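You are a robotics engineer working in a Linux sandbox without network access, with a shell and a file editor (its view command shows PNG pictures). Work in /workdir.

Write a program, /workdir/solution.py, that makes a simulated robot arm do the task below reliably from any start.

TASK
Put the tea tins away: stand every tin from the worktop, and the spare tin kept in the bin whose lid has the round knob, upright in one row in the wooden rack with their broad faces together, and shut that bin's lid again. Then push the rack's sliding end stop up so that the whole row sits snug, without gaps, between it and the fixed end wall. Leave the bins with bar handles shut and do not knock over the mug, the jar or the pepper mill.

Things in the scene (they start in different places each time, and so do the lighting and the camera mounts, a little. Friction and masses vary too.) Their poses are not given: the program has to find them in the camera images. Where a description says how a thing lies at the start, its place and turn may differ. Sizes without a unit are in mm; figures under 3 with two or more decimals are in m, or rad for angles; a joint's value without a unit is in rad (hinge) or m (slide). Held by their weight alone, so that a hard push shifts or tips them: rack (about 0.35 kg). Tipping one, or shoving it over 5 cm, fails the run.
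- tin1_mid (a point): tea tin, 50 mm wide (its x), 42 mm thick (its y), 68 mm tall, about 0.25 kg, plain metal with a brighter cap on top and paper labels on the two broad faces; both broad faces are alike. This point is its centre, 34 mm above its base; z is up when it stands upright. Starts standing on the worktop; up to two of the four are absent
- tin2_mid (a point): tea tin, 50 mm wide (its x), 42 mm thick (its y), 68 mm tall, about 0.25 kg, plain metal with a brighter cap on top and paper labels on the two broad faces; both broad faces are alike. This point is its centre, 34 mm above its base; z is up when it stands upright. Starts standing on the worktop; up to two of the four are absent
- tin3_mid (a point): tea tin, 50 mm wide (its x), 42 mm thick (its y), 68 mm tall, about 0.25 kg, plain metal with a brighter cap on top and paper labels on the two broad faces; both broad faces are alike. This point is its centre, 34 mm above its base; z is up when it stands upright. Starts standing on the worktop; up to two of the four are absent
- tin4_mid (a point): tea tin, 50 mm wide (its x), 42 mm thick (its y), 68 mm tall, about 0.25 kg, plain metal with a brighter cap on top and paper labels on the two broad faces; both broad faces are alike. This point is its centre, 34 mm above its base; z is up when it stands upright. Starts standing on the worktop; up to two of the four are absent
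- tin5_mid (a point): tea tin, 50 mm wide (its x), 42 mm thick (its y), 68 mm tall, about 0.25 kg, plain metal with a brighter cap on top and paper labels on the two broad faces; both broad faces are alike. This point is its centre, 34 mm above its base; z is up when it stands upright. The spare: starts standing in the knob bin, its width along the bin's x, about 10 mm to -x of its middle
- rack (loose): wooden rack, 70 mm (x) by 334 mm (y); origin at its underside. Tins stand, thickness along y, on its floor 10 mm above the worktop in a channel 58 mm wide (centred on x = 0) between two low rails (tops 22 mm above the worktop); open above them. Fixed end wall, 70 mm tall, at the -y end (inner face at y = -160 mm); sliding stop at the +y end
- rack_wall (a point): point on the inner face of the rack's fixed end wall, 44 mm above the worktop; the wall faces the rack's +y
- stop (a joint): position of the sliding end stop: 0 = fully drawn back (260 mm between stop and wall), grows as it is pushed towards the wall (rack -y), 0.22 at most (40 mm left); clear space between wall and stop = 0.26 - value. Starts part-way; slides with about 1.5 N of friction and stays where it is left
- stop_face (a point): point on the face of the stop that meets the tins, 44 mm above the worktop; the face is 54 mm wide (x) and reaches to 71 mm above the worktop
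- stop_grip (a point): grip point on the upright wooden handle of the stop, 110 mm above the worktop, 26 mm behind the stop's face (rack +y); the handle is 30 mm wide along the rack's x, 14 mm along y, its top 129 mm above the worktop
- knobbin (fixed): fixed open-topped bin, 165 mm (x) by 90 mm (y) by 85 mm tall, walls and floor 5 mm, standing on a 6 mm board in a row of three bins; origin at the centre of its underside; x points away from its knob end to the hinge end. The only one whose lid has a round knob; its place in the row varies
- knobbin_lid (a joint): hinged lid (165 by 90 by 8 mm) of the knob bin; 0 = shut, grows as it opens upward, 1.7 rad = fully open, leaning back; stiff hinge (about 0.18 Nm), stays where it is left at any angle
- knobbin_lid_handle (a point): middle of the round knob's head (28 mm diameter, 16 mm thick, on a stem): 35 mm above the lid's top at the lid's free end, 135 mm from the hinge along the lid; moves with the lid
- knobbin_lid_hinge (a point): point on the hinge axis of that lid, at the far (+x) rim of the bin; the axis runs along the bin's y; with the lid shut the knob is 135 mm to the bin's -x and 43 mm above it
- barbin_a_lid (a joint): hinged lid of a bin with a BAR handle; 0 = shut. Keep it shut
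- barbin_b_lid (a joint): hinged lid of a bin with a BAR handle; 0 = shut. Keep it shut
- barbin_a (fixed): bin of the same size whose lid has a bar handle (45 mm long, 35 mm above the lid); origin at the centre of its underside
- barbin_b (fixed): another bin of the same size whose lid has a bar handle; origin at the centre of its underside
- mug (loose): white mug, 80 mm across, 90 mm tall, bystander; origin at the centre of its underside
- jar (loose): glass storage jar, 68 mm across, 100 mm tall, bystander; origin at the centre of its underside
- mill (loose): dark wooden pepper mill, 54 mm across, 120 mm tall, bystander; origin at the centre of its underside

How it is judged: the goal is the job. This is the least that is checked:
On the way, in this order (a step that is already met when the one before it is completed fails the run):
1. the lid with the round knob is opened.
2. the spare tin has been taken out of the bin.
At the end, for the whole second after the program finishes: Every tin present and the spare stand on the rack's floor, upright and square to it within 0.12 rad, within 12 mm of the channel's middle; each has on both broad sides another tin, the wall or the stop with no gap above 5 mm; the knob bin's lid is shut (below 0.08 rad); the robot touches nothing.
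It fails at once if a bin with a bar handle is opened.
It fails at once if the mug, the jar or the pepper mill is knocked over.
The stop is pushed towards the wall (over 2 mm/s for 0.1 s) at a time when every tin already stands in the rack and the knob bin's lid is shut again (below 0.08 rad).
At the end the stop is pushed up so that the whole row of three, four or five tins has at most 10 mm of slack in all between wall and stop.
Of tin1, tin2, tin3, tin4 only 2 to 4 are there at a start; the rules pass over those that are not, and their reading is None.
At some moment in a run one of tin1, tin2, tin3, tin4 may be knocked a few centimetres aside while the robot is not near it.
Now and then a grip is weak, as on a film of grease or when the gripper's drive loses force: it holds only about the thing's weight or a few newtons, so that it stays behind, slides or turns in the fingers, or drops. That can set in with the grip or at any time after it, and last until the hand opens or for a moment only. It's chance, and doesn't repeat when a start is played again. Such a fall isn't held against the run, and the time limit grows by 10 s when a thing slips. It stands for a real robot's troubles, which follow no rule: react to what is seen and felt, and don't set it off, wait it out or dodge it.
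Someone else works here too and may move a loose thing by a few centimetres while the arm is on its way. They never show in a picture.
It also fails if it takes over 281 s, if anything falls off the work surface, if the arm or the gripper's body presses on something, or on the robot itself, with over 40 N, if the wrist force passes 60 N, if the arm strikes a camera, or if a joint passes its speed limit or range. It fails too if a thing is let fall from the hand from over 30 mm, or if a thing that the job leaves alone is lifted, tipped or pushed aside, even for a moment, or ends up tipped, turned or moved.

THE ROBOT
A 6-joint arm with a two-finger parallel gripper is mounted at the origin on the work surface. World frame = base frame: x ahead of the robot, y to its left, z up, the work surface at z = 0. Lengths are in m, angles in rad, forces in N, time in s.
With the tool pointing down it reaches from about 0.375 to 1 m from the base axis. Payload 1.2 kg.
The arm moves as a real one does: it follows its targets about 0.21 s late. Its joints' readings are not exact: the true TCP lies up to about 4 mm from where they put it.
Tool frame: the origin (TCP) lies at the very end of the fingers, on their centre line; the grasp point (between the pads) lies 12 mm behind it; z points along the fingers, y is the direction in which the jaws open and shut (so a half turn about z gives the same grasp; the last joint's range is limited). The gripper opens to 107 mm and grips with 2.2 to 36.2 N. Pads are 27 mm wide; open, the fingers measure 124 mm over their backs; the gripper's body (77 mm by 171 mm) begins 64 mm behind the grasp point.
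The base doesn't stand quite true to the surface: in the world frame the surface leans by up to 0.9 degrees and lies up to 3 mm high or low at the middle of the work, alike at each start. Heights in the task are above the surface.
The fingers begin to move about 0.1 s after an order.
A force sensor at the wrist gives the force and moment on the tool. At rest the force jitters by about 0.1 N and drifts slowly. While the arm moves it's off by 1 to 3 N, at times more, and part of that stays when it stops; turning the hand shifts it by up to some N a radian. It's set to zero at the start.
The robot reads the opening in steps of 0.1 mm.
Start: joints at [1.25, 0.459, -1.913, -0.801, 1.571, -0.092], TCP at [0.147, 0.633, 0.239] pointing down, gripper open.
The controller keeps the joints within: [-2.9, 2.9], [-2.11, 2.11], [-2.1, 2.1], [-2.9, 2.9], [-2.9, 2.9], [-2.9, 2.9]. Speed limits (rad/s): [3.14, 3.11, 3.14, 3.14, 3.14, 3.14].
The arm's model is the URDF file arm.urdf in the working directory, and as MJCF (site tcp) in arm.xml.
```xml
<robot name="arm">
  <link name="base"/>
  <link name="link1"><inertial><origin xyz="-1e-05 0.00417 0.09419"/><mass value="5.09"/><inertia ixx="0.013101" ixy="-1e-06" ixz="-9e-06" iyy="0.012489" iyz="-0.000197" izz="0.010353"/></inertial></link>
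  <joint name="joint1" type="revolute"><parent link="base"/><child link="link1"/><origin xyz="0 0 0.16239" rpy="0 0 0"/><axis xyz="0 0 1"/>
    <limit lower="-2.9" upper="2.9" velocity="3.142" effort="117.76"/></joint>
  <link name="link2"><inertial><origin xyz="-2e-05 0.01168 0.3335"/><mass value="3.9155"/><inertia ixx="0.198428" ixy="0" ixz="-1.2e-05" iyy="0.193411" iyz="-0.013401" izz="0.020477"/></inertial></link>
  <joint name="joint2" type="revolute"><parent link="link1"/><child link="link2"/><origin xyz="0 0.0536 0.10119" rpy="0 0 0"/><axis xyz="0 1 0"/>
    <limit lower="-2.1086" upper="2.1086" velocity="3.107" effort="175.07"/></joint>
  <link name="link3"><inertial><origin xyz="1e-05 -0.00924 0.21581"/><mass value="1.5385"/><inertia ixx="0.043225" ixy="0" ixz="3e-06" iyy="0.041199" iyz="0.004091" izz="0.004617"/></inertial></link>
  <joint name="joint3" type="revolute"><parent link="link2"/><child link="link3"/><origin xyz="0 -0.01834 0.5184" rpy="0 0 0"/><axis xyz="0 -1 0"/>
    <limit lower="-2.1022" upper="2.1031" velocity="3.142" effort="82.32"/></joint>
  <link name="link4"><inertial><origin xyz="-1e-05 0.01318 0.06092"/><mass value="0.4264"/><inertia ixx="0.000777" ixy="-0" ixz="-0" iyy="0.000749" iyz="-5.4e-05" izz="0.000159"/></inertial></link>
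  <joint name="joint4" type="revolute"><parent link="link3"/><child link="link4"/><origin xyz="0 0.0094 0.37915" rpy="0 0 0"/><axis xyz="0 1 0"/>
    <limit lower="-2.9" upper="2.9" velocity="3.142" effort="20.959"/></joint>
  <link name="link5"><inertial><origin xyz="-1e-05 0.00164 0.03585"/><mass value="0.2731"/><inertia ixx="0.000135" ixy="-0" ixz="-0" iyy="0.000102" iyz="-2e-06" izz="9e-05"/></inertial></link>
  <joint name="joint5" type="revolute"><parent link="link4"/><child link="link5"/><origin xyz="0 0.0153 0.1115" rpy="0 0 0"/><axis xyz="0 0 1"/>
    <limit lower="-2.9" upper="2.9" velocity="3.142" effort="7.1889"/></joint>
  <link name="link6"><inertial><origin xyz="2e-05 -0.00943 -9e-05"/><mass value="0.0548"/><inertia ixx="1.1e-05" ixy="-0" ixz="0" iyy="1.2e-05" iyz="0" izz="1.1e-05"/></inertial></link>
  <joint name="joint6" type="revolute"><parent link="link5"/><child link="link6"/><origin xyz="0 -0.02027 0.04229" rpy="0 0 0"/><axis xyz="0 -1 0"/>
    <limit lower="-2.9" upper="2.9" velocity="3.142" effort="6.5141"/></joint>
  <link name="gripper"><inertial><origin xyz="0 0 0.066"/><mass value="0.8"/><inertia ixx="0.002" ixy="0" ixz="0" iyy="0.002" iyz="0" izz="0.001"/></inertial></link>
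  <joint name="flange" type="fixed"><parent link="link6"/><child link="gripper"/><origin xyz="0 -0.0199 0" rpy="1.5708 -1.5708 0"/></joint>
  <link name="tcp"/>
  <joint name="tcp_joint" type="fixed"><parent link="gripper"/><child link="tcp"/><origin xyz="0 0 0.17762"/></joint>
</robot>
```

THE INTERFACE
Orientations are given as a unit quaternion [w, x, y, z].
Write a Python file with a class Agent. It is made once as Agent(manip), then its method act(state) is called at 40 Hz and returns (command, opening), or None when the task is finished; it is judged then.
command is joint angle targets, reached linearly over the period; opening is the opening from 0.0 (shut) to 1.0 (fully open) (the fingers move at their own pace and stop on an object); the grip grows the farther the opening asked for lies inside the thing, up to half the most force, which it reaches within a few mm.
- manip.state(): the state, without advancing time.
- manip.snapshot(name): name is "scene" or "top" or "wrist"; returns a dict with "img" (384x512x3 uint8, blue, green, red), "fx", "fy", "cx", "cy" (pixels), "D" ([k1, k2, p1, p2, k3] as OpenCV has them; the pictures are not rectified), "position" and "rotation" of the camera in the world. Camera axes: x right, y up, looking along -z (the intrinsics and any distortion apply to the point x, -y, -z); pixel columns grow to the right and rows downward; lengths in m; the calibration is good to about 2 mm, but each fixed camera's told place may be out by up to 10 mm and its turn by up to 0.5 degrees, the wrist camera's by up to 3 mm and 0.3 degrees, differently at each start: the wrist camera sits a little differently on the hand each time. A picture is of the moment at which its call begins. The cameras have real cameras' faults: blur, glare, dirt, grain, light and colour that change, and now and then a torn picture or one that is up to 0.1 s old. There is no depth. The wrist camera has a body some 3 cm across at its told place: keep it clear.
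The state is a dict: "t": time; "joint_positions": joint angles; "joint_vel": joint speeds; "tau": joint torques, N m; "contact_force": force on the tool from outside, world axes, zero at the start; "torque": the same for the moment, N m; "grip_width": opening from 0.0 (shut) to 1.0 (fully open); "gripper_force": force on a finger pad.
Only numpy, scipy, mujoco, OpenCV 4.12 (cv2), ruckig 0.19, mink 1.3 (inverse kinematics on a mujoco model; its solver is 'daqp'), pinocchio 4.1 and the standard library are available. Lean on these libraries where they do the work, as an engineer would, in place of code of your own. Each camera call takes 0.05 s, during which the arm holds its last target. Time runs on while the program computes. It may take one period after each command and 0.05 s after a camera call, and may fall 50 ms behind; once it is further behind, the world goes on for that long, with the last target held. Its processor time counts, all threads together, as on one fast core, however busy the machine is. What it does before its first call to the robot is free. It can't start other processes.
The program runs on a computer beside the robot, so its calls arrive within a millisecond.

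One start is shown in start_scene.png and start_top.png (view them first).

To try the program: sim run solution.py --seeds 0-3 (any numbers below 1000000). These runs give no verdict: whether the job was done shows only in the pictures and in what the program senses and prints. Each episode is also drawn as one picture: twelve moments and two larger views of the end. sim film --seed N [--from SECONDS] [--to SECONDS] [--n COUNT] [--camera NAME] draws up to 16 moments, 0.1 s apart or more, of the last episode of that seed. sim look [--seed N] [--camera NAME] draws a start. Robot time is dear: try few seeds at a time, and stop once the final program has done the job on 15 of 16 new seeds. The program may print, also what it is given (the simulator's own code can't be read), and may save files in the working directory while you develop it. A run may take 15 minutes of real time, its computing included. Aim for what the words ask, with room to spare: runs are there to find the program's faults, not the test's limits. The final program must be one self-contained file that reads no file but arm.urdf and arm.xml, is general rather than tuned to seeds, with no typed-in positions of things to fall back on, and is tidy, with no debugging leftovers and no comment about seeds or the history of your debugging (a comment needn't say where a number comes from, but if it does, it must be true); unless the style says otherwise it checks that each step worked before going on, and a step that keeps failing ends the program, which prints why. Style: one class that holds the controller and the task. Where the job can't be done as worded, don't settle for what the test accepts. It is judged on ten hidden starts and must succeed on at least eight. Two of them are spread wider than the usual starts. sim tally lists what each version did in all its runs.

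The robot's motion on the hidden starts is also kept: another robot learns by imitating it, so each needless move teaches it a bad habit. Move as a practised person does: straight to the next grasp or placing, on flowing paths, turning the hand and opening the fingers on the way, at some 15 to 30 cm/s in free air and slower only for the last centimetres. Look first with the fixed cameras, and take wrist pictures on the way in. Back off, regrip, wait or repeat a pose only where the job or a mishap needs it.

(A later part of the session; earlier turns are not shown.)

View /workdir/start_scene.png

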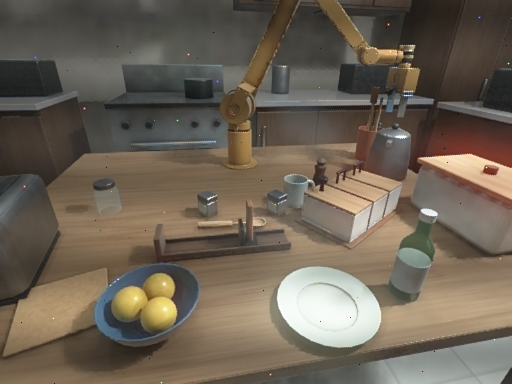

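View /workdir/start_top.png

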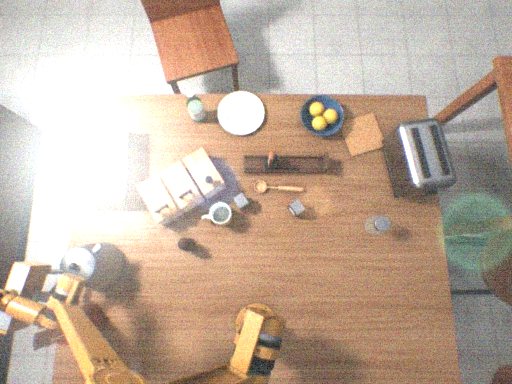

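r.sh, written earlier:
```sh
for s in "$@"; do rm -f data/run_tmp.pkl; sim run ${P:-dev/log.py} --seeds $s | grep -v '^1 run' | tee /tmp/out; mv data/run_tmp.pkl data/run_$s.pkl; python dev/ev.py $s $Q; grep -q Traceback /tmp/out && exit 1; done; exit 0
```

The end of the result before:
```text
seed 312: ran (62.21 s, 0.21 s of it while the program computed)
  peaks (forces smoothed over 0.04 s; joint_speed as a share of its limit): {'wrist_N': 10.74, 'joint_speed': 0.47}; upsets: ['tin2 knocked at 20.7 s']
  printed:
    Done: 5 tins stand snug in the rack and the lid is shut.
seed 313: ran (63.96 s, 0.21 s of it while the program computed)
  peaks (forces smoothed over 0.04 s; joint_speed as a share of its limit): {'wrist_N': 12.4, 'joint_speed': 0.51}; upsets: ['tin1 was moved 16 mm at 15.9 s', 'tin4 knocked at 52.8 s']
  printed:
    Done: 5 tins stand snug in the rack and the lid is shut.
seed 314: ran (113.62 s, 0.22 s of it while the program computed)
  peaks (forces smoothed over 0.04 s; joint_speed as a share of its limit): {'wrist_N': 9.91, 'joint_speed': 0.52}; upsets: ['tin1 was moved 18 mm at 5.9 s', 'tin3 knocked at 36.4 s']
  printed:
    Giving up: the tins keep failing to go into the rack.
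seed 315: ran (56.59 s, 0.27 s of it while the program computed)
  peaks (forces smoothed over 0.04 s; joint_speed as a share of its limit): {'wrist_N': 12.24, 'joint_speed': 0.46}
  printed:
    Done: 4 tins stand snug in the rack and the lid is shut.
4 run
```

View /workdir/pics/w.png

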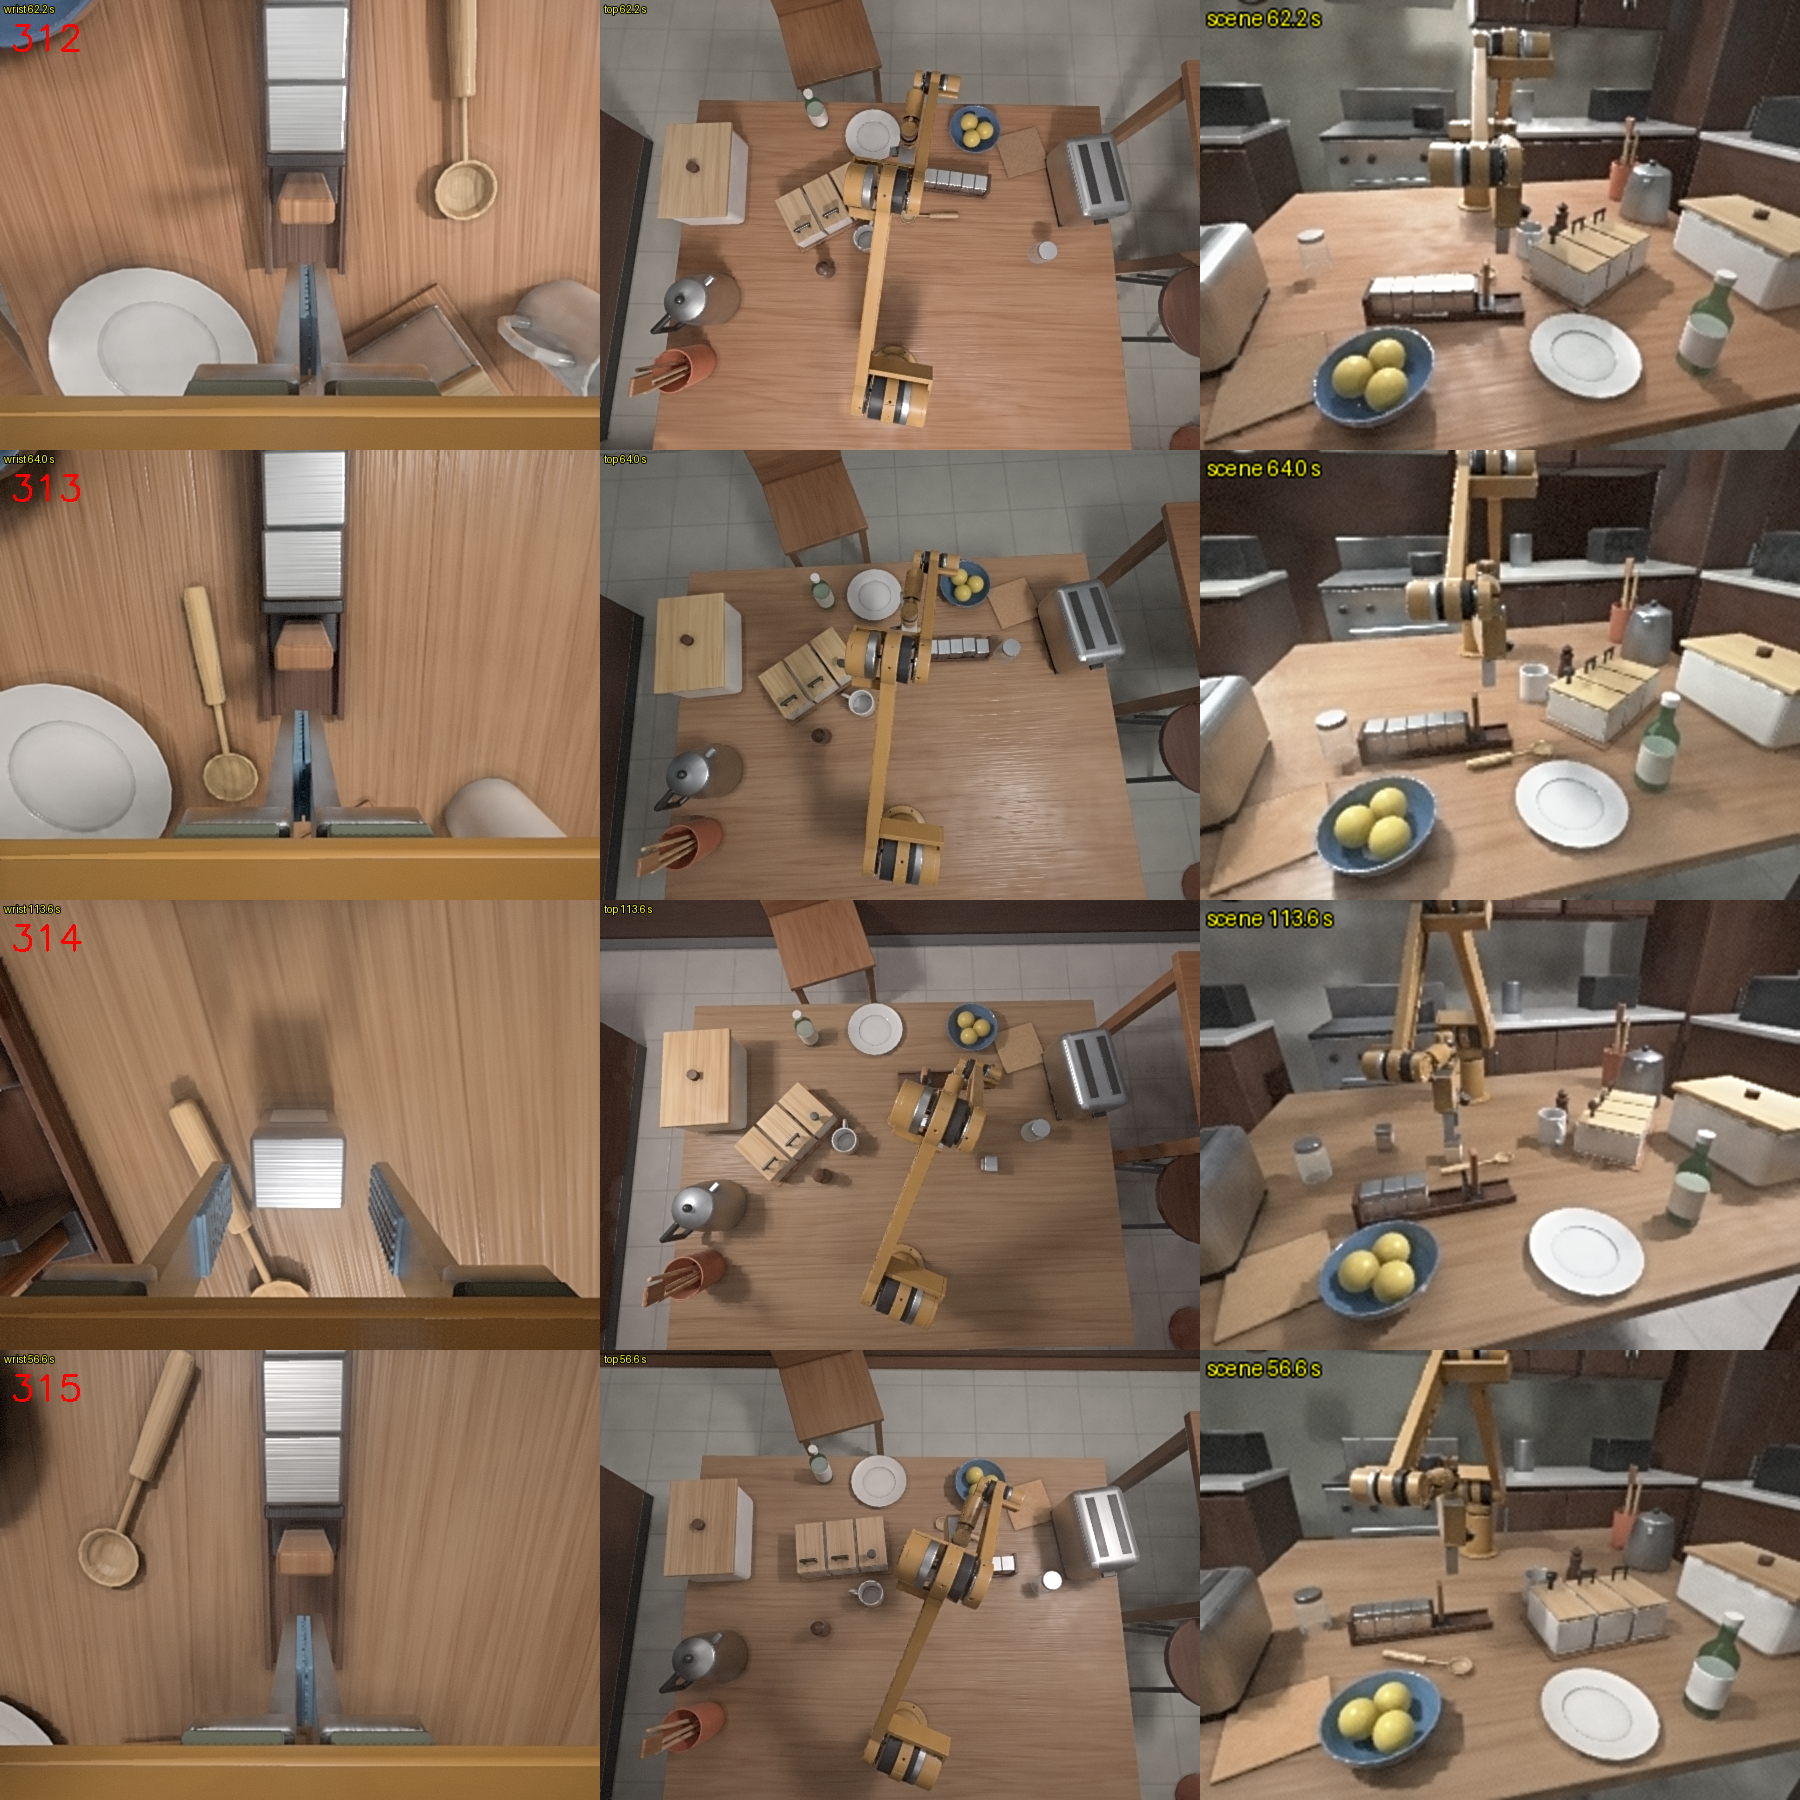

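```bash
cd /workdir && sim film --seed 314 --from 42 --to 57 --n 16 --camera wrist
```

```text
picture: /workdir/pics/part_5_314.png
```

View /workdir/pics/part_5_314.png

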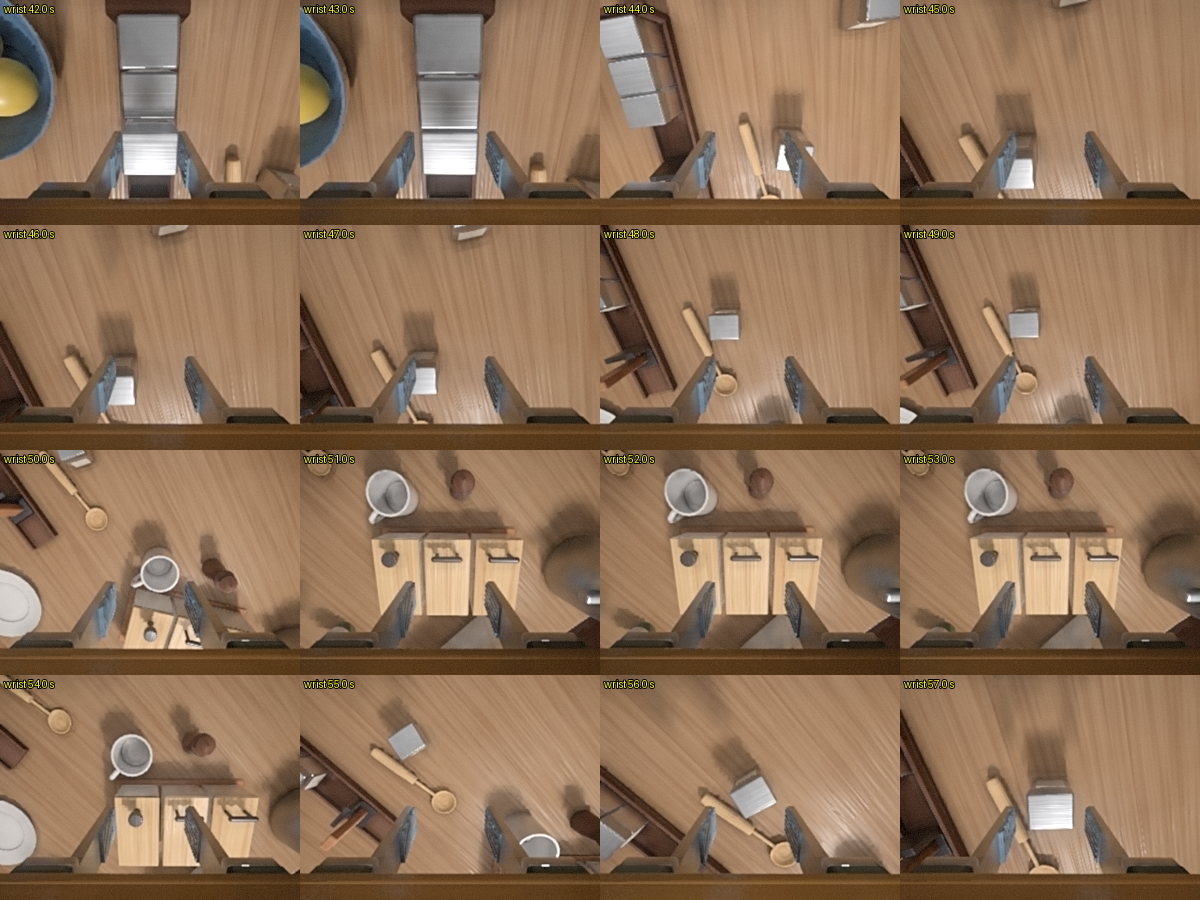

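```bash
cd /workdir && export OPENBLAS_NUM_THREADS=1; bash dev/r.sh 314 2>&1 | cut -c1-170 | head -70; cat dev/show.py dev/st.py
```

```text
seed 314: ran (40.28 s, 0.38 s of it while the program computed)
  peaks (forces smoothed over 0.04 s; joint_speed as a share of its limit): {'wrist_N': 9.99, 'joint_speed': 0.48}; upsets: ['tin1 was moved 18 mm at 6.0 s', 'tin3 knocke
  printed:
    Traceback (most recent call last):
      File "/workdir/dev/log.py", line 52, in act
        try: r=super().act(st)
               ~~~~~~~~~~~^^^^
      File "<string>", line 628, in act
      File "/workdir/dev/log.py", line 36, in whole
        yield from s.put_tins_away()
      File "<string>", line 649, in put_tins_away
      File "<string>", line 671, in fill_rack
      File "/workdir/dev/log.py", line 20, in f
        if n=='pick' : x=(vars(a[0].grip),a[0].rest.size)
                          ~~~~^^^^^^^^^^^
    TypeError: vars() argument must have __dict__ attribute
seed 314 drawn, picture: /workdir/pics/film_128_314.png
    5.53 home_in 3.05s True 
    9.38 swing_lid 6.90s None 1.67
    13.25 home_in 3.88s False 
    13.25 pick 3.88s False ({'crosswise': False, 'width': 0.05, 'lean': 0.0, 'depth': 0.022, 'margin': 0.008, 'slide': 0}, ([0.05 , 0.042, 0.068]))
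    17.40 search_near 4.15s None 
    21.30 recover 8.05s None 
    23.20 home_in 1.90s True 
    24.45 pick 3.15s True ({'crosswise': False, 'width': 0.05, 'lean': 0.0, 'depth': 0.022, 'margin': 0.008, 'slide': 0}, ([0.05 , 0.042, 0.068]))
    28.35 home_in 3.90s True 
    29.90 press 1.55s True 
    29.90 lower_into_rack 1.55s True ('base', ([ 1.000e-01, -1.384e+02,  1.220e+01]), 'held', ([ 0.9,  4. , 50.7]), ([-0.007, -0.085]))
    30.15 place 5.70s None 
    31.77 search_near (([0.05 , 0.042, 0.068]), True, np.float32(0.82), ([ 0.643, -0.279,  0.012]), (0.3))
    31.77 recover 1.62s None 
    34.80 home_in 3.02s True 
    38.92 swing_lid 7.15s None 0.0
    cpu [0.029, 0.036, 0.052, 0.072]
import sys,pickle; sys.path.insert(0,'.');sys.path.insert(0,'dev')
import solution as V
from solution import *; from draw import *
np.set_printoptions(suppress=True);L,N,Vs,E=load(sys.argv[1])
t0,t1=(float(sys.argv[2]),float(sys.argv[3])) if len(sys.argv)>3 else (0,999)
ims={};VV={}
for i,d in enumerate(Vs):
    if t0<=d['t']<=t1:
        VV[i]=make_view(d['raw'],d['K'],d['R'],d['eye']); ims[i]=d['raw'].copy(); cv2.putText(ims[i],'%.1f'%d['t'],(5,20),0,.7,(0,0,255),2)
for t,name,i,m,T,bl in N:
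    if i not in ims: continue
    v=VV[i]; sc=fit_score(v,Record(**m),T,bl); tool=Vs[i]['tool']; x=''
    if name=='see_held': H=np.linalg.inv(tool)@T; x=f'held {(H[:3,3]*1e3).round(1)} {H[:2,2].round(3)}'
    if name=='see_lid': x='ang %.3f'%np.arctan2(-T[2,0],T[2,2])
    if len(sys.argv)<5: print(f"{Vs[i]['t']:.2f} #{i} {name} s{sc:.2f}",(T[:3,3]*1e3).round(1),round(yaw_of(T),3),'tcp',(tool[:3,3]*1e3).round(0),x)
    if name!='spot_tins' or sc>.42: draw(V,ims[i],v,Record(**m),T,1,(255,0,255) if name in('see_held','see_stop') else (0,255,0),bl)
I=list(ims.values())
if len(I)>20: I=[I[int(k)] for k in np.linspace(0,len(I)-1,20)]
if I: sheet(I,4,'pics/w.png')
import sys; sys.path.insert(0,'.');sys.path.insert(0,'dev')
import solution as V
from solution import *; from draw import *
mm=V.match; last=[0]
def m2(*a,**k): last[0]=mm(*a,**k); return last[0]
V.match=m2
for sd in sys.argv[1:]:
  L,N,Vs,E=load(sd); a=Agent(None)
  for d in Vs:
    if d['name']!='scene' or d['rack'] is None: continue
    v=make_view(d['raw'],d['K'],d['R'],d['eye']); o=[]
    for e in (.006,.01,.025,0):
        a.rack,a.row,a.stop_y=d['rack'],d['row'],d['stop_y']+e; run(a.see_stop(v)); o.append(round((a.stop_y-d['stop_y'])*1e3))
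    sc=last[0][0]; k=sc.argmax(); far=np.abs(np.arange(len(sc))-k)>5
    print(sd,'%.1f'%d['t'],o,'best %.2f at %.0f other %.2f'%(sc.max(),(a.row_end()-.002-d['stop_y'])*1e3+k,sc[far].max()))
```

```bash
cd /workdir && export OPENBLAS_NUM_THREADS=1; python dev/show.py 314 10 32 | cut -c1-150 | head -90; cat dev/log.py
```

View /workdir/pics/w.png

```text
11.18 #11 see_spare s0.69 [518.9 298.3  12.5] 0.7 tcp [542. 317. 262.] 
11.40 #12 see_spare s0.64 [519.4 298.   12.5] 0.699 tcp [526. 301. 234.] 
11.62 #13 see_spare s0.71 [519.5 297.9  12.5] 0.697 tcp [518. 294. 196.] 
11.90 #15 see_spare s0.68 [519.8 297.9  12.5] 0.695 tcp [517. 295. 152.] 
14.95 #27 spot_tins s0.69 [519.2 297.9  12.5] 0.7 tcp [516. 295. 274.] 
14.95 #27 spot_tins s0.41 [513.5 298.7  12.5] 2.265 tcp [516. 295. 274.] 
14.95 #27 spot_tins s0.42 [496.  243.2  12.3] 0.877 tcp [516. 295. 274.] 
14.95 #27 spot_tins s0.22 [492.6 241.8  12.3] 2.482 tcp [516. 295. 274.] 
14.95 #27 spot_tins s0.35 [468.3 280.6  12.4] 2.615 tcp [516. 295. 274.] 
14.95 #27 spot_tins s0.14 [466.  278.9  12.4] -2.006 tcp [516. 295. 274.] 
14.95 #27 spot_tins s0.42 [490.  262.5  12.3] 0.79 tcp [516. 295. 274.] 
14.95 #27 spot_tins s0.38 [489.5 262.   12.3] -2.38 tcp [516. 295. 274.] 
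14.95 #27 spot_tins s0.14 [453.  211.7   1.1] 0.807 tcp [516. 295. 274.] 
14.95 #27 spot_tins s0.14 [453.  211.7   1.1] -2.337 tcp [516. 295. 274.] 
14.95 #27 spot_tins s0.41 [557.4 330.7  12.6] 0.788 tcp [516. 295. 274.] 
14.95 #27 spot_tins s0.39 [557.4 330.6  12.6] -2.358 tcp [516. 295. 274.] 
14.95 #27 spot_tins s0.35 [522.3 293.8  12.5] 0.722 tcp [516. 295. 274.] 
14.95 #27 spot_tins s0.38 [522.7 293.2  12.5] -2.424 tcp [516. 295. 274.] 
14.95 #27 spot_tins s0.40 [492.7 263.   12.4] 0.794 tcp [516. 295. 274.] 
14.95 #27 spot_tins s0.42 [492.9 263.3  12.4] -2.366 tcp [516. 295. 274.] 
14.95 #27 spot_tins s0.39 [559.6 330.7  12.6] 0.793 tcp [516. 295. 274.] 
14.95 #27 spot_tins s0.41 [559.5 330.6  12.6] -2.347 tcp [516. 295. 274.] 
14.95 #27 spot_tins s0.66 [519.1 298.1  12.5] 0.702 tcp [516. 295. 274.] 
14.95 #27 spot_tins s0.41 [513.6 298.6  12.5] 2.267 tcp [516. 295. 274.] 
14.95 #27 spot_tins s0.43 [496.3 243.   12.3] 0.893 tcp [516. 295. 274.] 
14.95 #27 spot_tins s0.22 [492.  242.2  12.3] 2.487 tcp [516. 295. 274.] 
14.95 #27 spot_tins s0.34 [468.6 280.1  12.4] 2.636 tcp [516. 295. 274.] 
14.95 #27 spot_tins s0.13 [464.  280.1  12.4] -2.03 tcp [516. 295. 274.] 
16.38 #28 spot_tins s0.87 [518.3 297.3  12.5] 0.691 tcp [482. 343. 275.] 
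16.38 #28 spot_tins s0.39 [512.9 298.   12.5] 2.253 tcp [482. 343. 275.] 
16.38 #28 spot_tins s0.20 [515.5 371.2 100.9] 2.362 tcp [482. 343. 275.] 
16.38 #28 spot_tins s0.38 [510.1 374.1 100.9] -2.338 tcp [482. 343. 275.] 
16.38 #28 spot_tins s0.45 [368.7 219.3   1.2] 0.54 tcp [482. 343. 275.] 
16.38 #28 spot_tins s0.21 [371.9 224.4   1.2] 2.215 tcp [482. 343. 275.] 
16.38 #28 spot_tins s0.29 [424.3 184.1   1. ] 2.933 tcp [482. 343. 275.] 
16.38 #28 spot_tins s0.22 [421.  189.2   1.1] -1.775 tcp [482. 343. 275.] 
16.38 #28 spot_tins s0.52 [563.5 318.6  12.6] 0.799 tcp [482. 343. 275.] 
16.38 #28 spot_tins s0.39 [560.9 321.5  12.6] 2.419 tcp [482. 343. 275.] 
16.38 #28 spot_tins s0.30 [576.4 258.8   1.3] 0.801 tcp [482. 343. 275.] 
16.38 #28 spot_tins s0.10 [580.6 258.1   1.3] 2.383 tcp [482. 343. 275.] 
16.38 #28 spot_tins s0.42 [558.6 330.2  12.6] 0.803 tcp [482. 343. 275.] 
16.38 #28 spot_tins s0.40 [558.7 330.1  12.6] -2.338 tcp [482. 343. 275.] 
16.38 #28 spot_tins s0.37 [523.8 289.   12.5] 0.679 tcp [482. 343. 275.] 
16.38 #28 spot_tins s0.41 [524.3 288.7  12.5] -2.46 tcp [482. 343. 275.] 
16.38 #28 spot_tins s0.25 [576.9 251.    1.3] 2.376 tcp [482. 343. 275.] 
16.38 #28 spot_tins s0.24 [577.1 251.2   1.3] -0.767 tcp [482. 343. 275.] 
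16.38 #28 spot_tins s0.21 [446.5 205.    1.1] 0.627 tcp [482. 343. 275.] 
16.38 #28 spot_tins s0.14 [450.3 208.2   1.1] -2.338 tcp [482. 343. 275.] 
16.38 #28 spot_tins s0.37 [501.6 376.8 100.9] 2.365 tcp [482. 343. 275.] 
16.38 #28 spot_tins s0.37 [501.6 376.8 100.9] -0.778 tcp [482. 343. 275.] 
16.38 #28 spot_tins s0.29 [362.5 218.4   1.2] 2.177 tcp [482. 343. 275.] 
16.38 #28 spot_tins s0.29 [361.6 217.6   1.2] -0.953 tcp [482. 343. 275.] 
16.38 #28 spot_tins s0.51 [524.  302.7  12.5] 2.255 tcp [482. 343. 275.] 
16.38 #28 spot_tins s0.60 [524.1 302.6  12.5] -0.893 tcp [482. 343. 275.] 
16.38 #28 spot_tins s0.31 [580.6 261.5   1.3] 2.371 tcp [482. 343. 275.] 
16.38 #28 spot_tins s0.31 [580.8 261.6   1.3] -0.763 tcp [482. 343. 275.] 
16.38 #28 spot_tins s0.39 [560.2 332.4  12.6] 0.793 tcp [482. 343. 275.] 
16.38 #28 spot_tins s0.37 [560.2 332.4  12.6] -2.348 tcp [482. 343. 275.] 
16.38 #28 spot_tins s0.36 [485.7 239.4  12.3] 0.799 tcp [482. 343. 275.] 
16.38 #28 spot_tins s0.38 [485.7 239.4  12.3] -2.341 tcp [482. 343. 275.] 
16.38 #28 spot_tins s0.08 [423.9 315.5 100.6] 1.081 tcp [482. 343. 275.] 
16.38 #28 spot_tins s0.11 [424.4 314.7 100.6] -2.064 tcp [482. 343. 275.] 
16.38 #28 spot_tins s0.25 [421.1 174.8   1. ] 1.09 tcp [482. 343. 275.] 
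16.38 #28 spot_tins s0.29 [420.8 174.1   1. ] -2.043 tcp [482. 343. 275.] 
16.38 #28 spot_tins s0.88 [518.2 297.4  12.5] 0.693 tcp [482. 343. 275.] 
16.38 #28 spot_tins s0.43 [518.7 302.4  12.5] 2.224 tcp [482. 343. 275.] 
16.38 #28 spot_tins s0.19 [515.5 371.2 100.9] 2.365 tcp [482. 343. 275.] 
16.38 #28 spot_tins s0.43 [510.7 373.3 100.9] -2.356 tcp [482. 343. 275.] 
16.38 #28 spot_tins s0.45 [368.7 219.1   1.2] 0.549 tcp [482. 343. 275.] 
16.38 #28 spot_tins s0.23 [368.9 222.4   1.2] 2.186 tcp [482. 343. 275.] 
16.38 #28 spot_tins s0.30 [424.2 183.9   1. ] 2.933 tcp [482. 343. 275.] 
16.38 #28 spot_tins s0.23 [421.6 189.6   1.1] -1.749 tcp [482. 343. 275.] 
16.38 #28 spot_tins s0.50 [563.5 318.7  12.6] 0.797 tcp [482. 343. 275.] 
16.38 #28 spot_tins s0.39 [560.4 321.   12.6] 2.436 tcp [482. 343. 275.] 
16.38 #28 spot_tins s0.32 [576.3 258.9   1.3] 0.804 tcp [482. 343. 275.] 
16.38 #28 spot_tins s0.09 [581.  258.8   1.3] 2.38 tcp [482. 343. 275.] 
22.35 #31 see_spare s0.77 [518.2 296.8  12.5] 0.709 tcp [461. 313. 266.] 
22.57 #32 see_spare s0.74 [518.3 297.8  12.5] 0.708 tcp [480. 306. 234.] 
23.07 #35 see_spare s0.70 [519.7 297.7  12.5] 0.696 tcp [514. 295. 152.] 
28.05 #37 see_held s0.38 [ 624.9 -218.3  162.4] 0.119 tcp [ 625. -218.  213.] held [ 0.9  3.9 50.5] [-0.006 -0.086]
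28.05 #37 see_held s0.43 [ 628.6 -215.9  156.2] 0.117 tcp [ 625. -218.  213.] held [-1.   0.6 57.1] [-0.016 -0.017]
28.05 #37 see_rack s0.20 [ 638.  -161.6   -0.3] 0.005 tcp [ 625. -218.  213.] 
28.25 #38 see_held s0.41 [ 633.4 -261.6  152.2] 0.07 tcp [ 633. -261.  203.] held [ 0.9  4.  50.7] [-0.007 -0.085]
28.25 #38 see_held s0.44 [ 637.1 -260.9  150.1] 0.069 tcp [ 633. -261.  203.] held [ 0.4  0.5 53.1] [-0.015 -0.014]
28.25 #38 see_rack s0.14 [ 639.  -160.6   -0.3] 0.005 tcp [ 633. -261.  203.] 
30.15 #39 see_racked_tin s0.35 [ 644.2 -299.1    9.1] 0.002 tcp [ 640. -299.   61.] 
31.23 #40 spot_tins s0.68 [ 643.7 -298.5    9.1] -0.0 tcp [ 639. -299.  134.] 
31.23 #40 spot_tins s0.40 [ 640.1 -295.1    9.1] 1.575 tcp [ 639. -299.  134.] 
31.23 #40 spot_tins s0.02 [ 563.6 -235.4   -0.7] 1.939 tcp [ 639. -299.  134.] 
31.23 #40 spot_tins s0.03 [ 563.7 -234.8   -0.7] -2.751 tcp [ 639. -299.  134.] 
import pickle,time,sys
exec(open('/workdir/solution.py').read())
Base=Agent; _refine=refine; AG=[None]
def refine(view,model,pose,freedom,blocks=(),**k):
    T=_refine(view,model,pose,freedom,blocks,**k); s=AG[0]
    f=sys._getframe(1)
    while f.f_code.co_name.startswith('<'): f=f.f_back
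    if hasattr(view,'id'): s.w(1,(s.state['t'],f.f_code.co_name,view.id,vars(model),T,list(view.blocks)+list(blocks)))
    return T
class Agent(Base):
    def __init__(s,m):
        super().__init__(m); s.nv=0; s.f=open('/workdir/data/run_tmp.pkl','wb'); AG[0]=s
        for n in 'swing_lid pick place lower_into_rack recover search_near set_down make_room push_stop home_in press'.split(): s.wrapg(n)
        s.task=s.whole()
    def ev(s,*a): s.w(3,'%.2f '%s.state['t']+' '.join(str(x) for x in a))
    def wrapg(s,n):
        g=getattr(s,n)
        def f(*a,**k):
            t=s.state['t']; r=yield from g(*a,**k); x=''
            if n=='pick' : x=(vars(a[0].grip),a[0].rest.size)
            if n=='lower_into_rack': x=('base',((np.linalg.inv(s.rack)@s.tool()@s.held)[:3,3]*1e3).round(1),'held',(s.held[:3,3]*1e3).round(1),s.held[:2,2].round(3))
            if n=='place' and s.row: x=(s.row[-1][:2,3]*1e3).round(1),'stop',round(s.stop_y*1e3,1)
            if n=='swing_lid': x=s.lid_angle
            if n=='make_room': x=s.stop_y
            if n=='search_near' and r: x=(r.rest.size,r.rest is INVERTED,round(r.score,2),r.pose[:3,3].round(3),round(tilt_of(r.pose),2)); s.ev(n,x); return r
            if s.state['t']>t and (n!='press' or r): s.ev(n,'%.2fs'%(s.state['t']-t),r,x)
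            return r
        setattr(s,n,f)
    def see_rack(s,v):
        r=yield from super().see_rack(v)
        s.w(1,(s.state['t'],'see_rack',v.id,vars(RACK_SILHOUETTE),s.rack,list(v.blocks)+s.rack_blocks())); return r
    def see_stop(s,v):
        a=s.stop_y; yield from super().see_stop(v)
        if a!=s.stop_y: s.ev('slack: stop moved',a,s.stop_y)
    def whole(s):
        yield from s.put_tins_away()
        if EPILOGUE:
            s.ev('end'); s.next_gap=FULL_GAP
            s.travel(np.r_[apply(s.rack,(0,-.05,.22)),yaw_of(s.rack)-np.pi/2,0,0]); yield from s.arrive(.4)
            v=s.look('wrist'); bl=[(s.rack@T,TIN_SHAPE.boxes[0]) for T in s.row]
            R=yield from s.fit_rack(v); o=[]
            for i,T in enumerate(s.row):
                b=bl[:i]+bl[i+1:]; A,_=best_match([v],TIN_SHAPE,[R@T],square_grid(.008,.001),b); A=refine(v,TIN_SHAPE,A,(.003,.003,0,0,0,.05),b); A2=np.linalg.inv(R)@A
                o.append((A2[0,3]*1e3,A2[1,3]*1e3,yaw_of(A2),fit_score(v,TIN_SHAPE,A,b)))
            o=np.array(o); s.stop_y=(np.linalg.inv(R)@best_match([v],STOP_SHAPE,[R@frame((0,s.stop_y,0))],np.arange(-.003,.02,.0005)[:,None]*R[:3,1],bl[-1:])[0])[1,3]
            print('CHECK n',len(o),'x',o[:,0].round(1),'gaps',(np.diff(np.r_[-181,o[:,1],s.stop_y*1e3+21])-42).round(1),'yaw',o[:,2].round(2),'s',o[:,3].round(2),'slack %.1f'%(s.stop_y*1e3+160-42*len(o)),'lid %.3f'%s.lid_angle)
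    def w(s,k,x): pickle.dump((k,x),s.f); s.f.flush()
    def look(s,name,count=1):
        v=super().look(name,count); v.id=s.nv; s.nv+=1; s.w(2,dict(name=name,t=s.state['t'],raw=cv2.imencode('.jpg',v.raw,[1,97,cv2.IMWRITE_JPEG_SAMPLING_FACTOR,cv2.IMWRITE_JPEG_SAMPLING_FACTOR_444])[1],K=v.K,R=v.R,eye=v.eye,blocks=v.blocks,tool=s.tool(),held=s.held,rack=s.rack,row=list(s.row),stop_y=s.stop_y)); return v
    def act(s,st):
        t0=time.process_time()
        try: r=super().act(st)
        except Exception:
            import traceback; print(traceback.format_exc()); r=None
        s.w(0,(st,r,time.process_time()-t0,s.tool(),s.tool(r[0]) if r else s.tool()))
        return r
EPILOGUE=True
```

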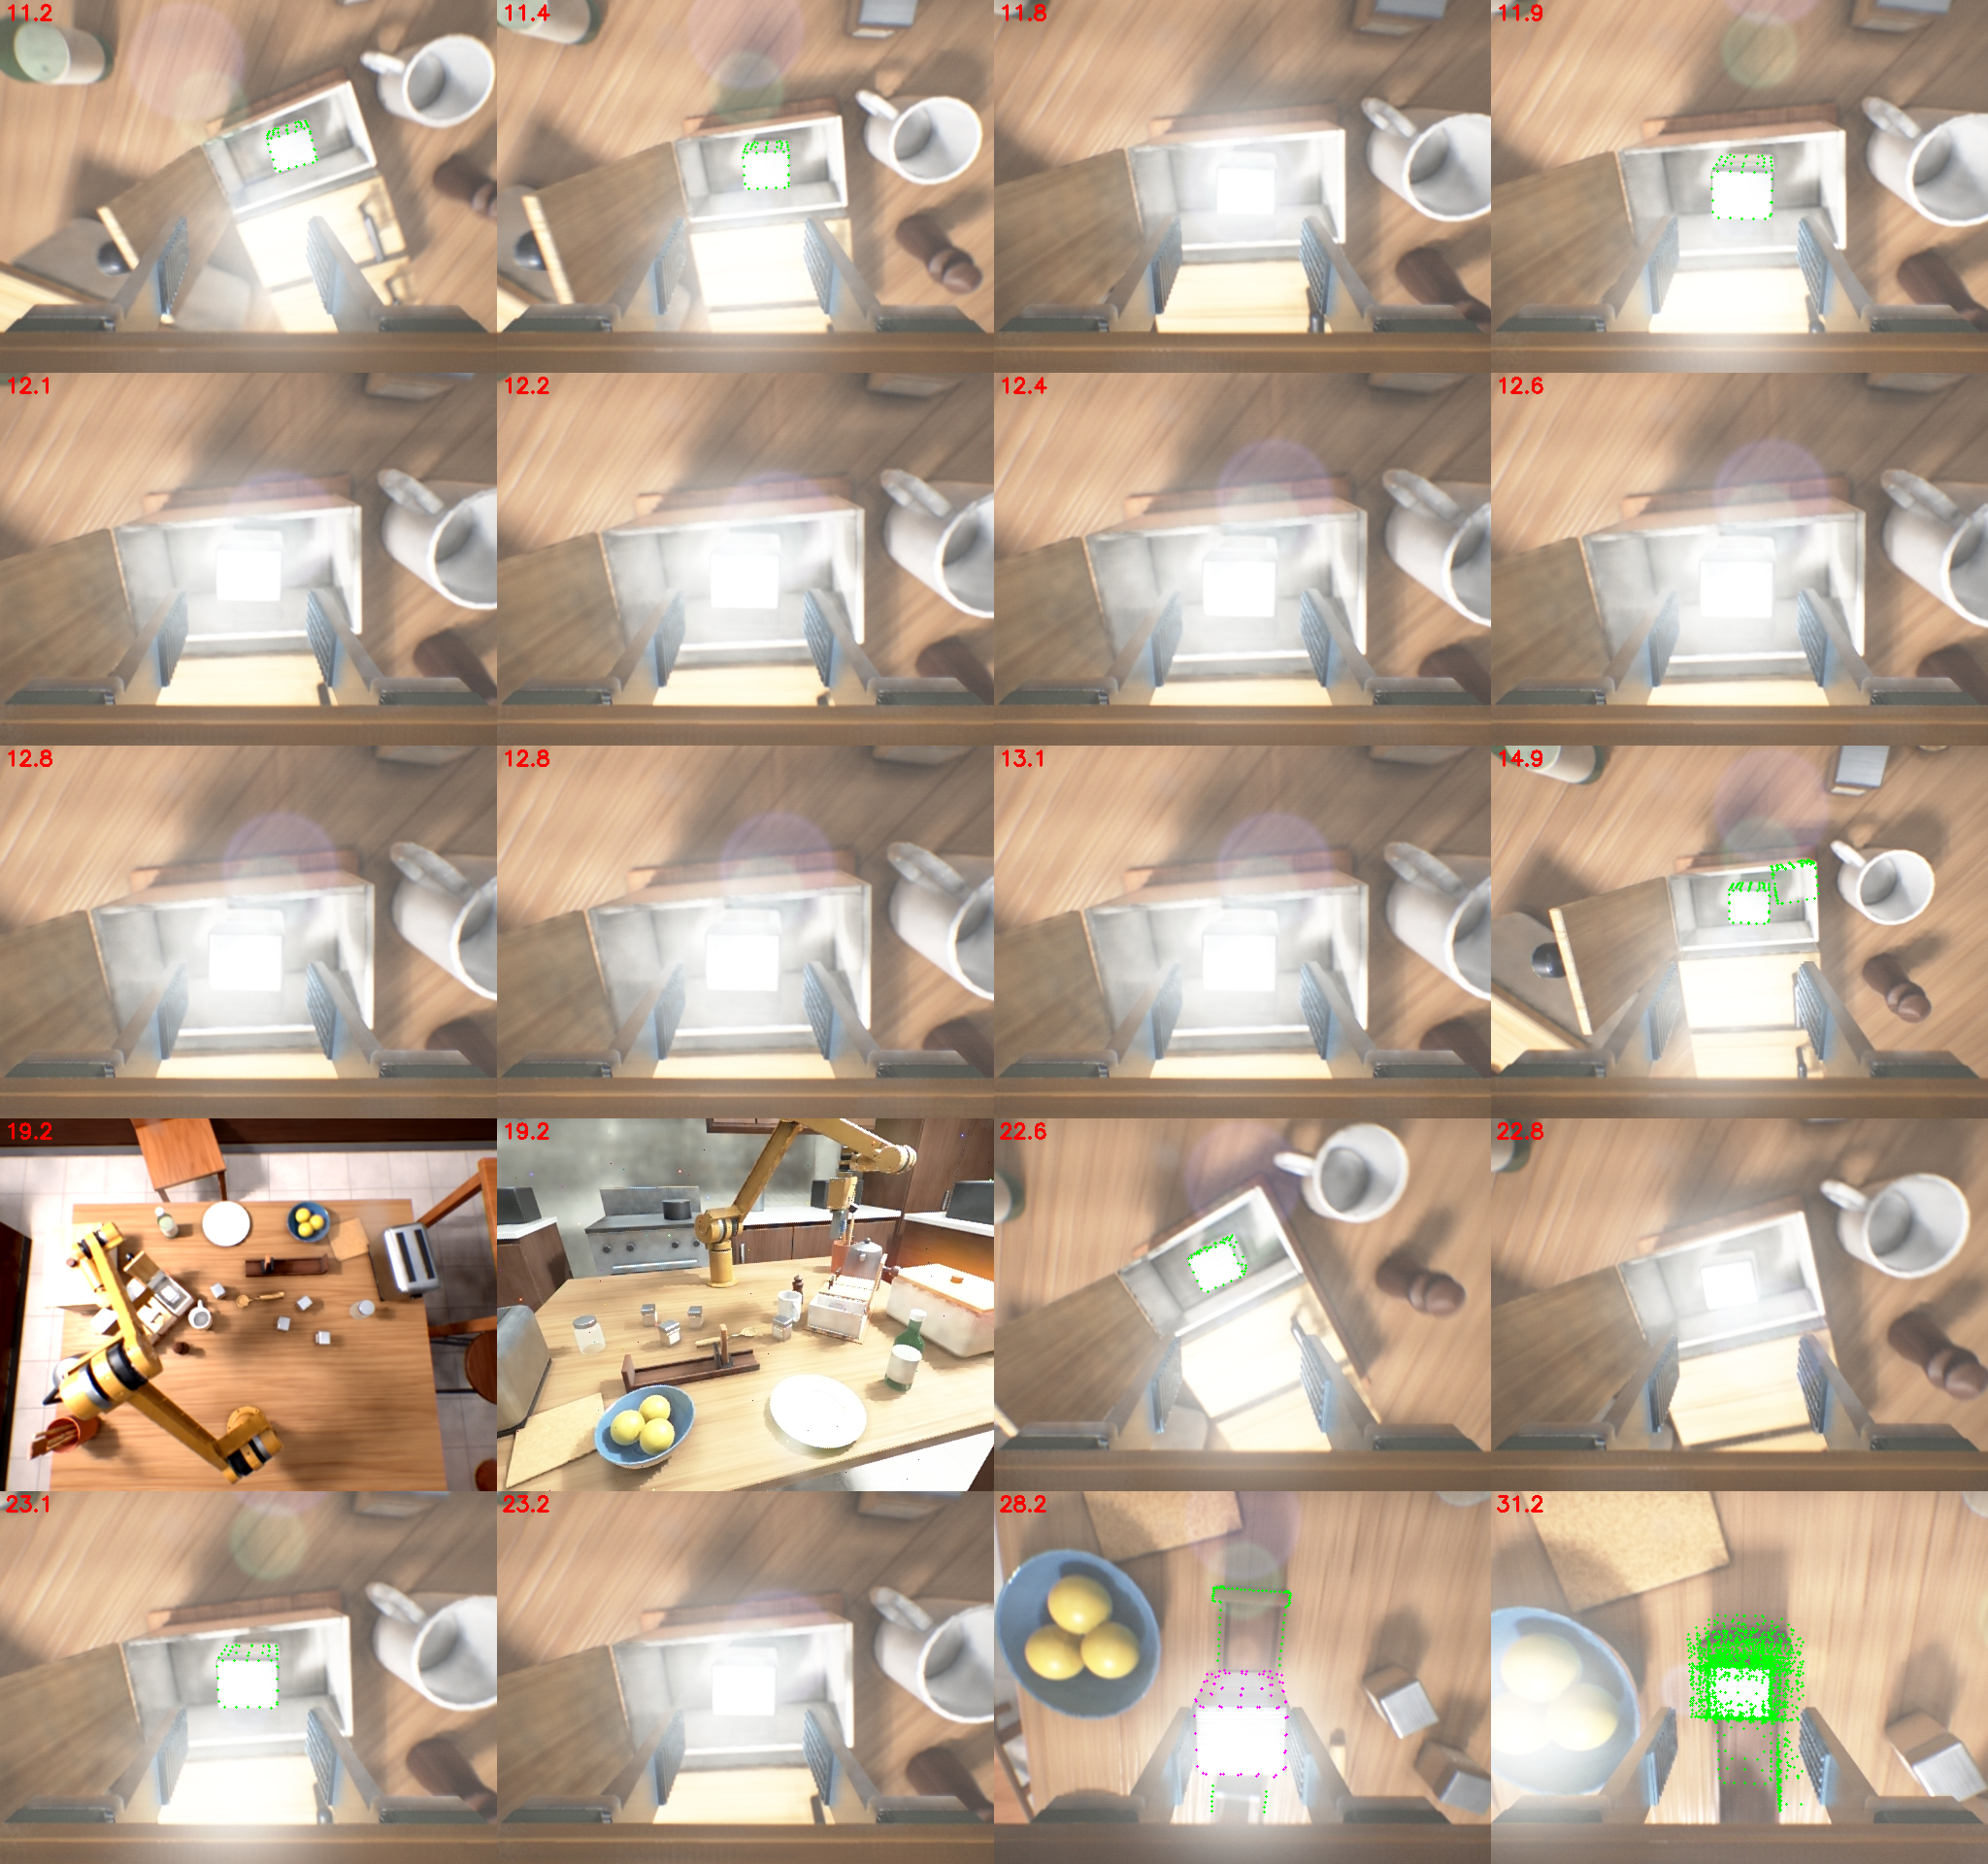

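```bash
cd /workdir && md5sum solution.py; wc -l solution.py; grep -nE "open\(|pickle|imwrite|seed|TODO|debug|from_xml|^class |^import|^from" solution.py; sim tally | tail -25
```

```text
f8d521e8b9fe62b62291b258a9f772cd  solution.py
1553 solution.py
6:import itertools
7:import time
8:from types import SimpleNamespace as Record
10:import cv2
11:import mink
12:import mujoco
13:import numpy as np
14:from scipy import ndimage
15:from scipy.optimize import linear_sum_assignment
16:from scipy.spatial.transform import Rotation
587:class Agent:
592:        self.model = mujoco.MjModel.from_xml_path('arm.xml')
versions 1-8: 60 runs
version 9, dev/log.py: 1 runs, on seeds 1; peak wrist force 34 N, highest fall 0 mm, largest shift of a thing to be left alone 0 mm
version 10, dev/log.py: 3 runs, on seeds 0-1,6; peak wrist force 35 N, highest fall 1 mm, largest shift of a thing to be left alone 0 mm
version 11, dev/log.py: 2 runs, on seeds 0,6; peak wrist force 31 N, highest fall 0 mm, largest shift of a thing to be left alone 0 mm
version 12, dev/log.py: 10 runs, on seeds 1,8,11,18,37,41,45; peak wrist force 34 N, highest fall 0 mm, largest shift of a thing to be left alone 0 mm
version 13, dev/drop.py: 5 runs, on seeds 2-4; peak wrist force 60 N, highest fall 109 mm, largest shift of a thing to be left alone 1 mm
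version 14, dev/log.py: 5 runs, on seeds 26,31,38,43,111; peak wrist force 13 N, highest fall 0 mm, largest shift of a thing to be left alone 1 mm
version 15, dev/knob.py: 1 runs, on seeds 39; peak wrist force 24 N, highest fall 0 mm, largest shift of a thing to be left alone 0 mm
version 16, solution.py: 12 runs, on seeds 100-111; peak wrist force 61 N, highest fall 0 mm, largest shift of a thing to be left alone 0 mm
version 17, dev/log.py: 4 runs, on seeds 25,111,302,314; peak wrist force 25 N, highest fall 0 mm, largest shift of a thing to be left alone 0 mm
version 18, dev/force.py: 1 runs, on seeds 29; peak wrist force 24 N, highest fall 78 mm, largest shift of a thing to be left alone 0 mm
version 19, solution.py: 8 runs, on seeds 200-207; peak wrist force 13 N, highest fall 0 mm, largest shift of a thing to be left alone 0 mm
version 20, solution.py as it stands: 16 runs, on seeds 300-315; peak wrist force 26 N, highest fall 11 mm, largest shift of a thing to be left alone 2 mm
```

```bash
cd /workdir && sim tally --help; sim tally | head -3
```

```text
usage: sim tally [-h] [program]

positional arguments:
  program

options:
  -h, --help  show this help message and exit
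versions 1-8: 60 runs
version 9, dev/log.py: 1 runs, on seeds 1; peak wrist force 34 N, highest fall 0 mm, largest shift of a thing to be left alone 0 mm
version 10, dev/log.py: 3 runs, on seeds 0-1,6; peak wrist force 35 N, highest fall 1 mm, largest shift of a thing to be left alone 0 mm
```

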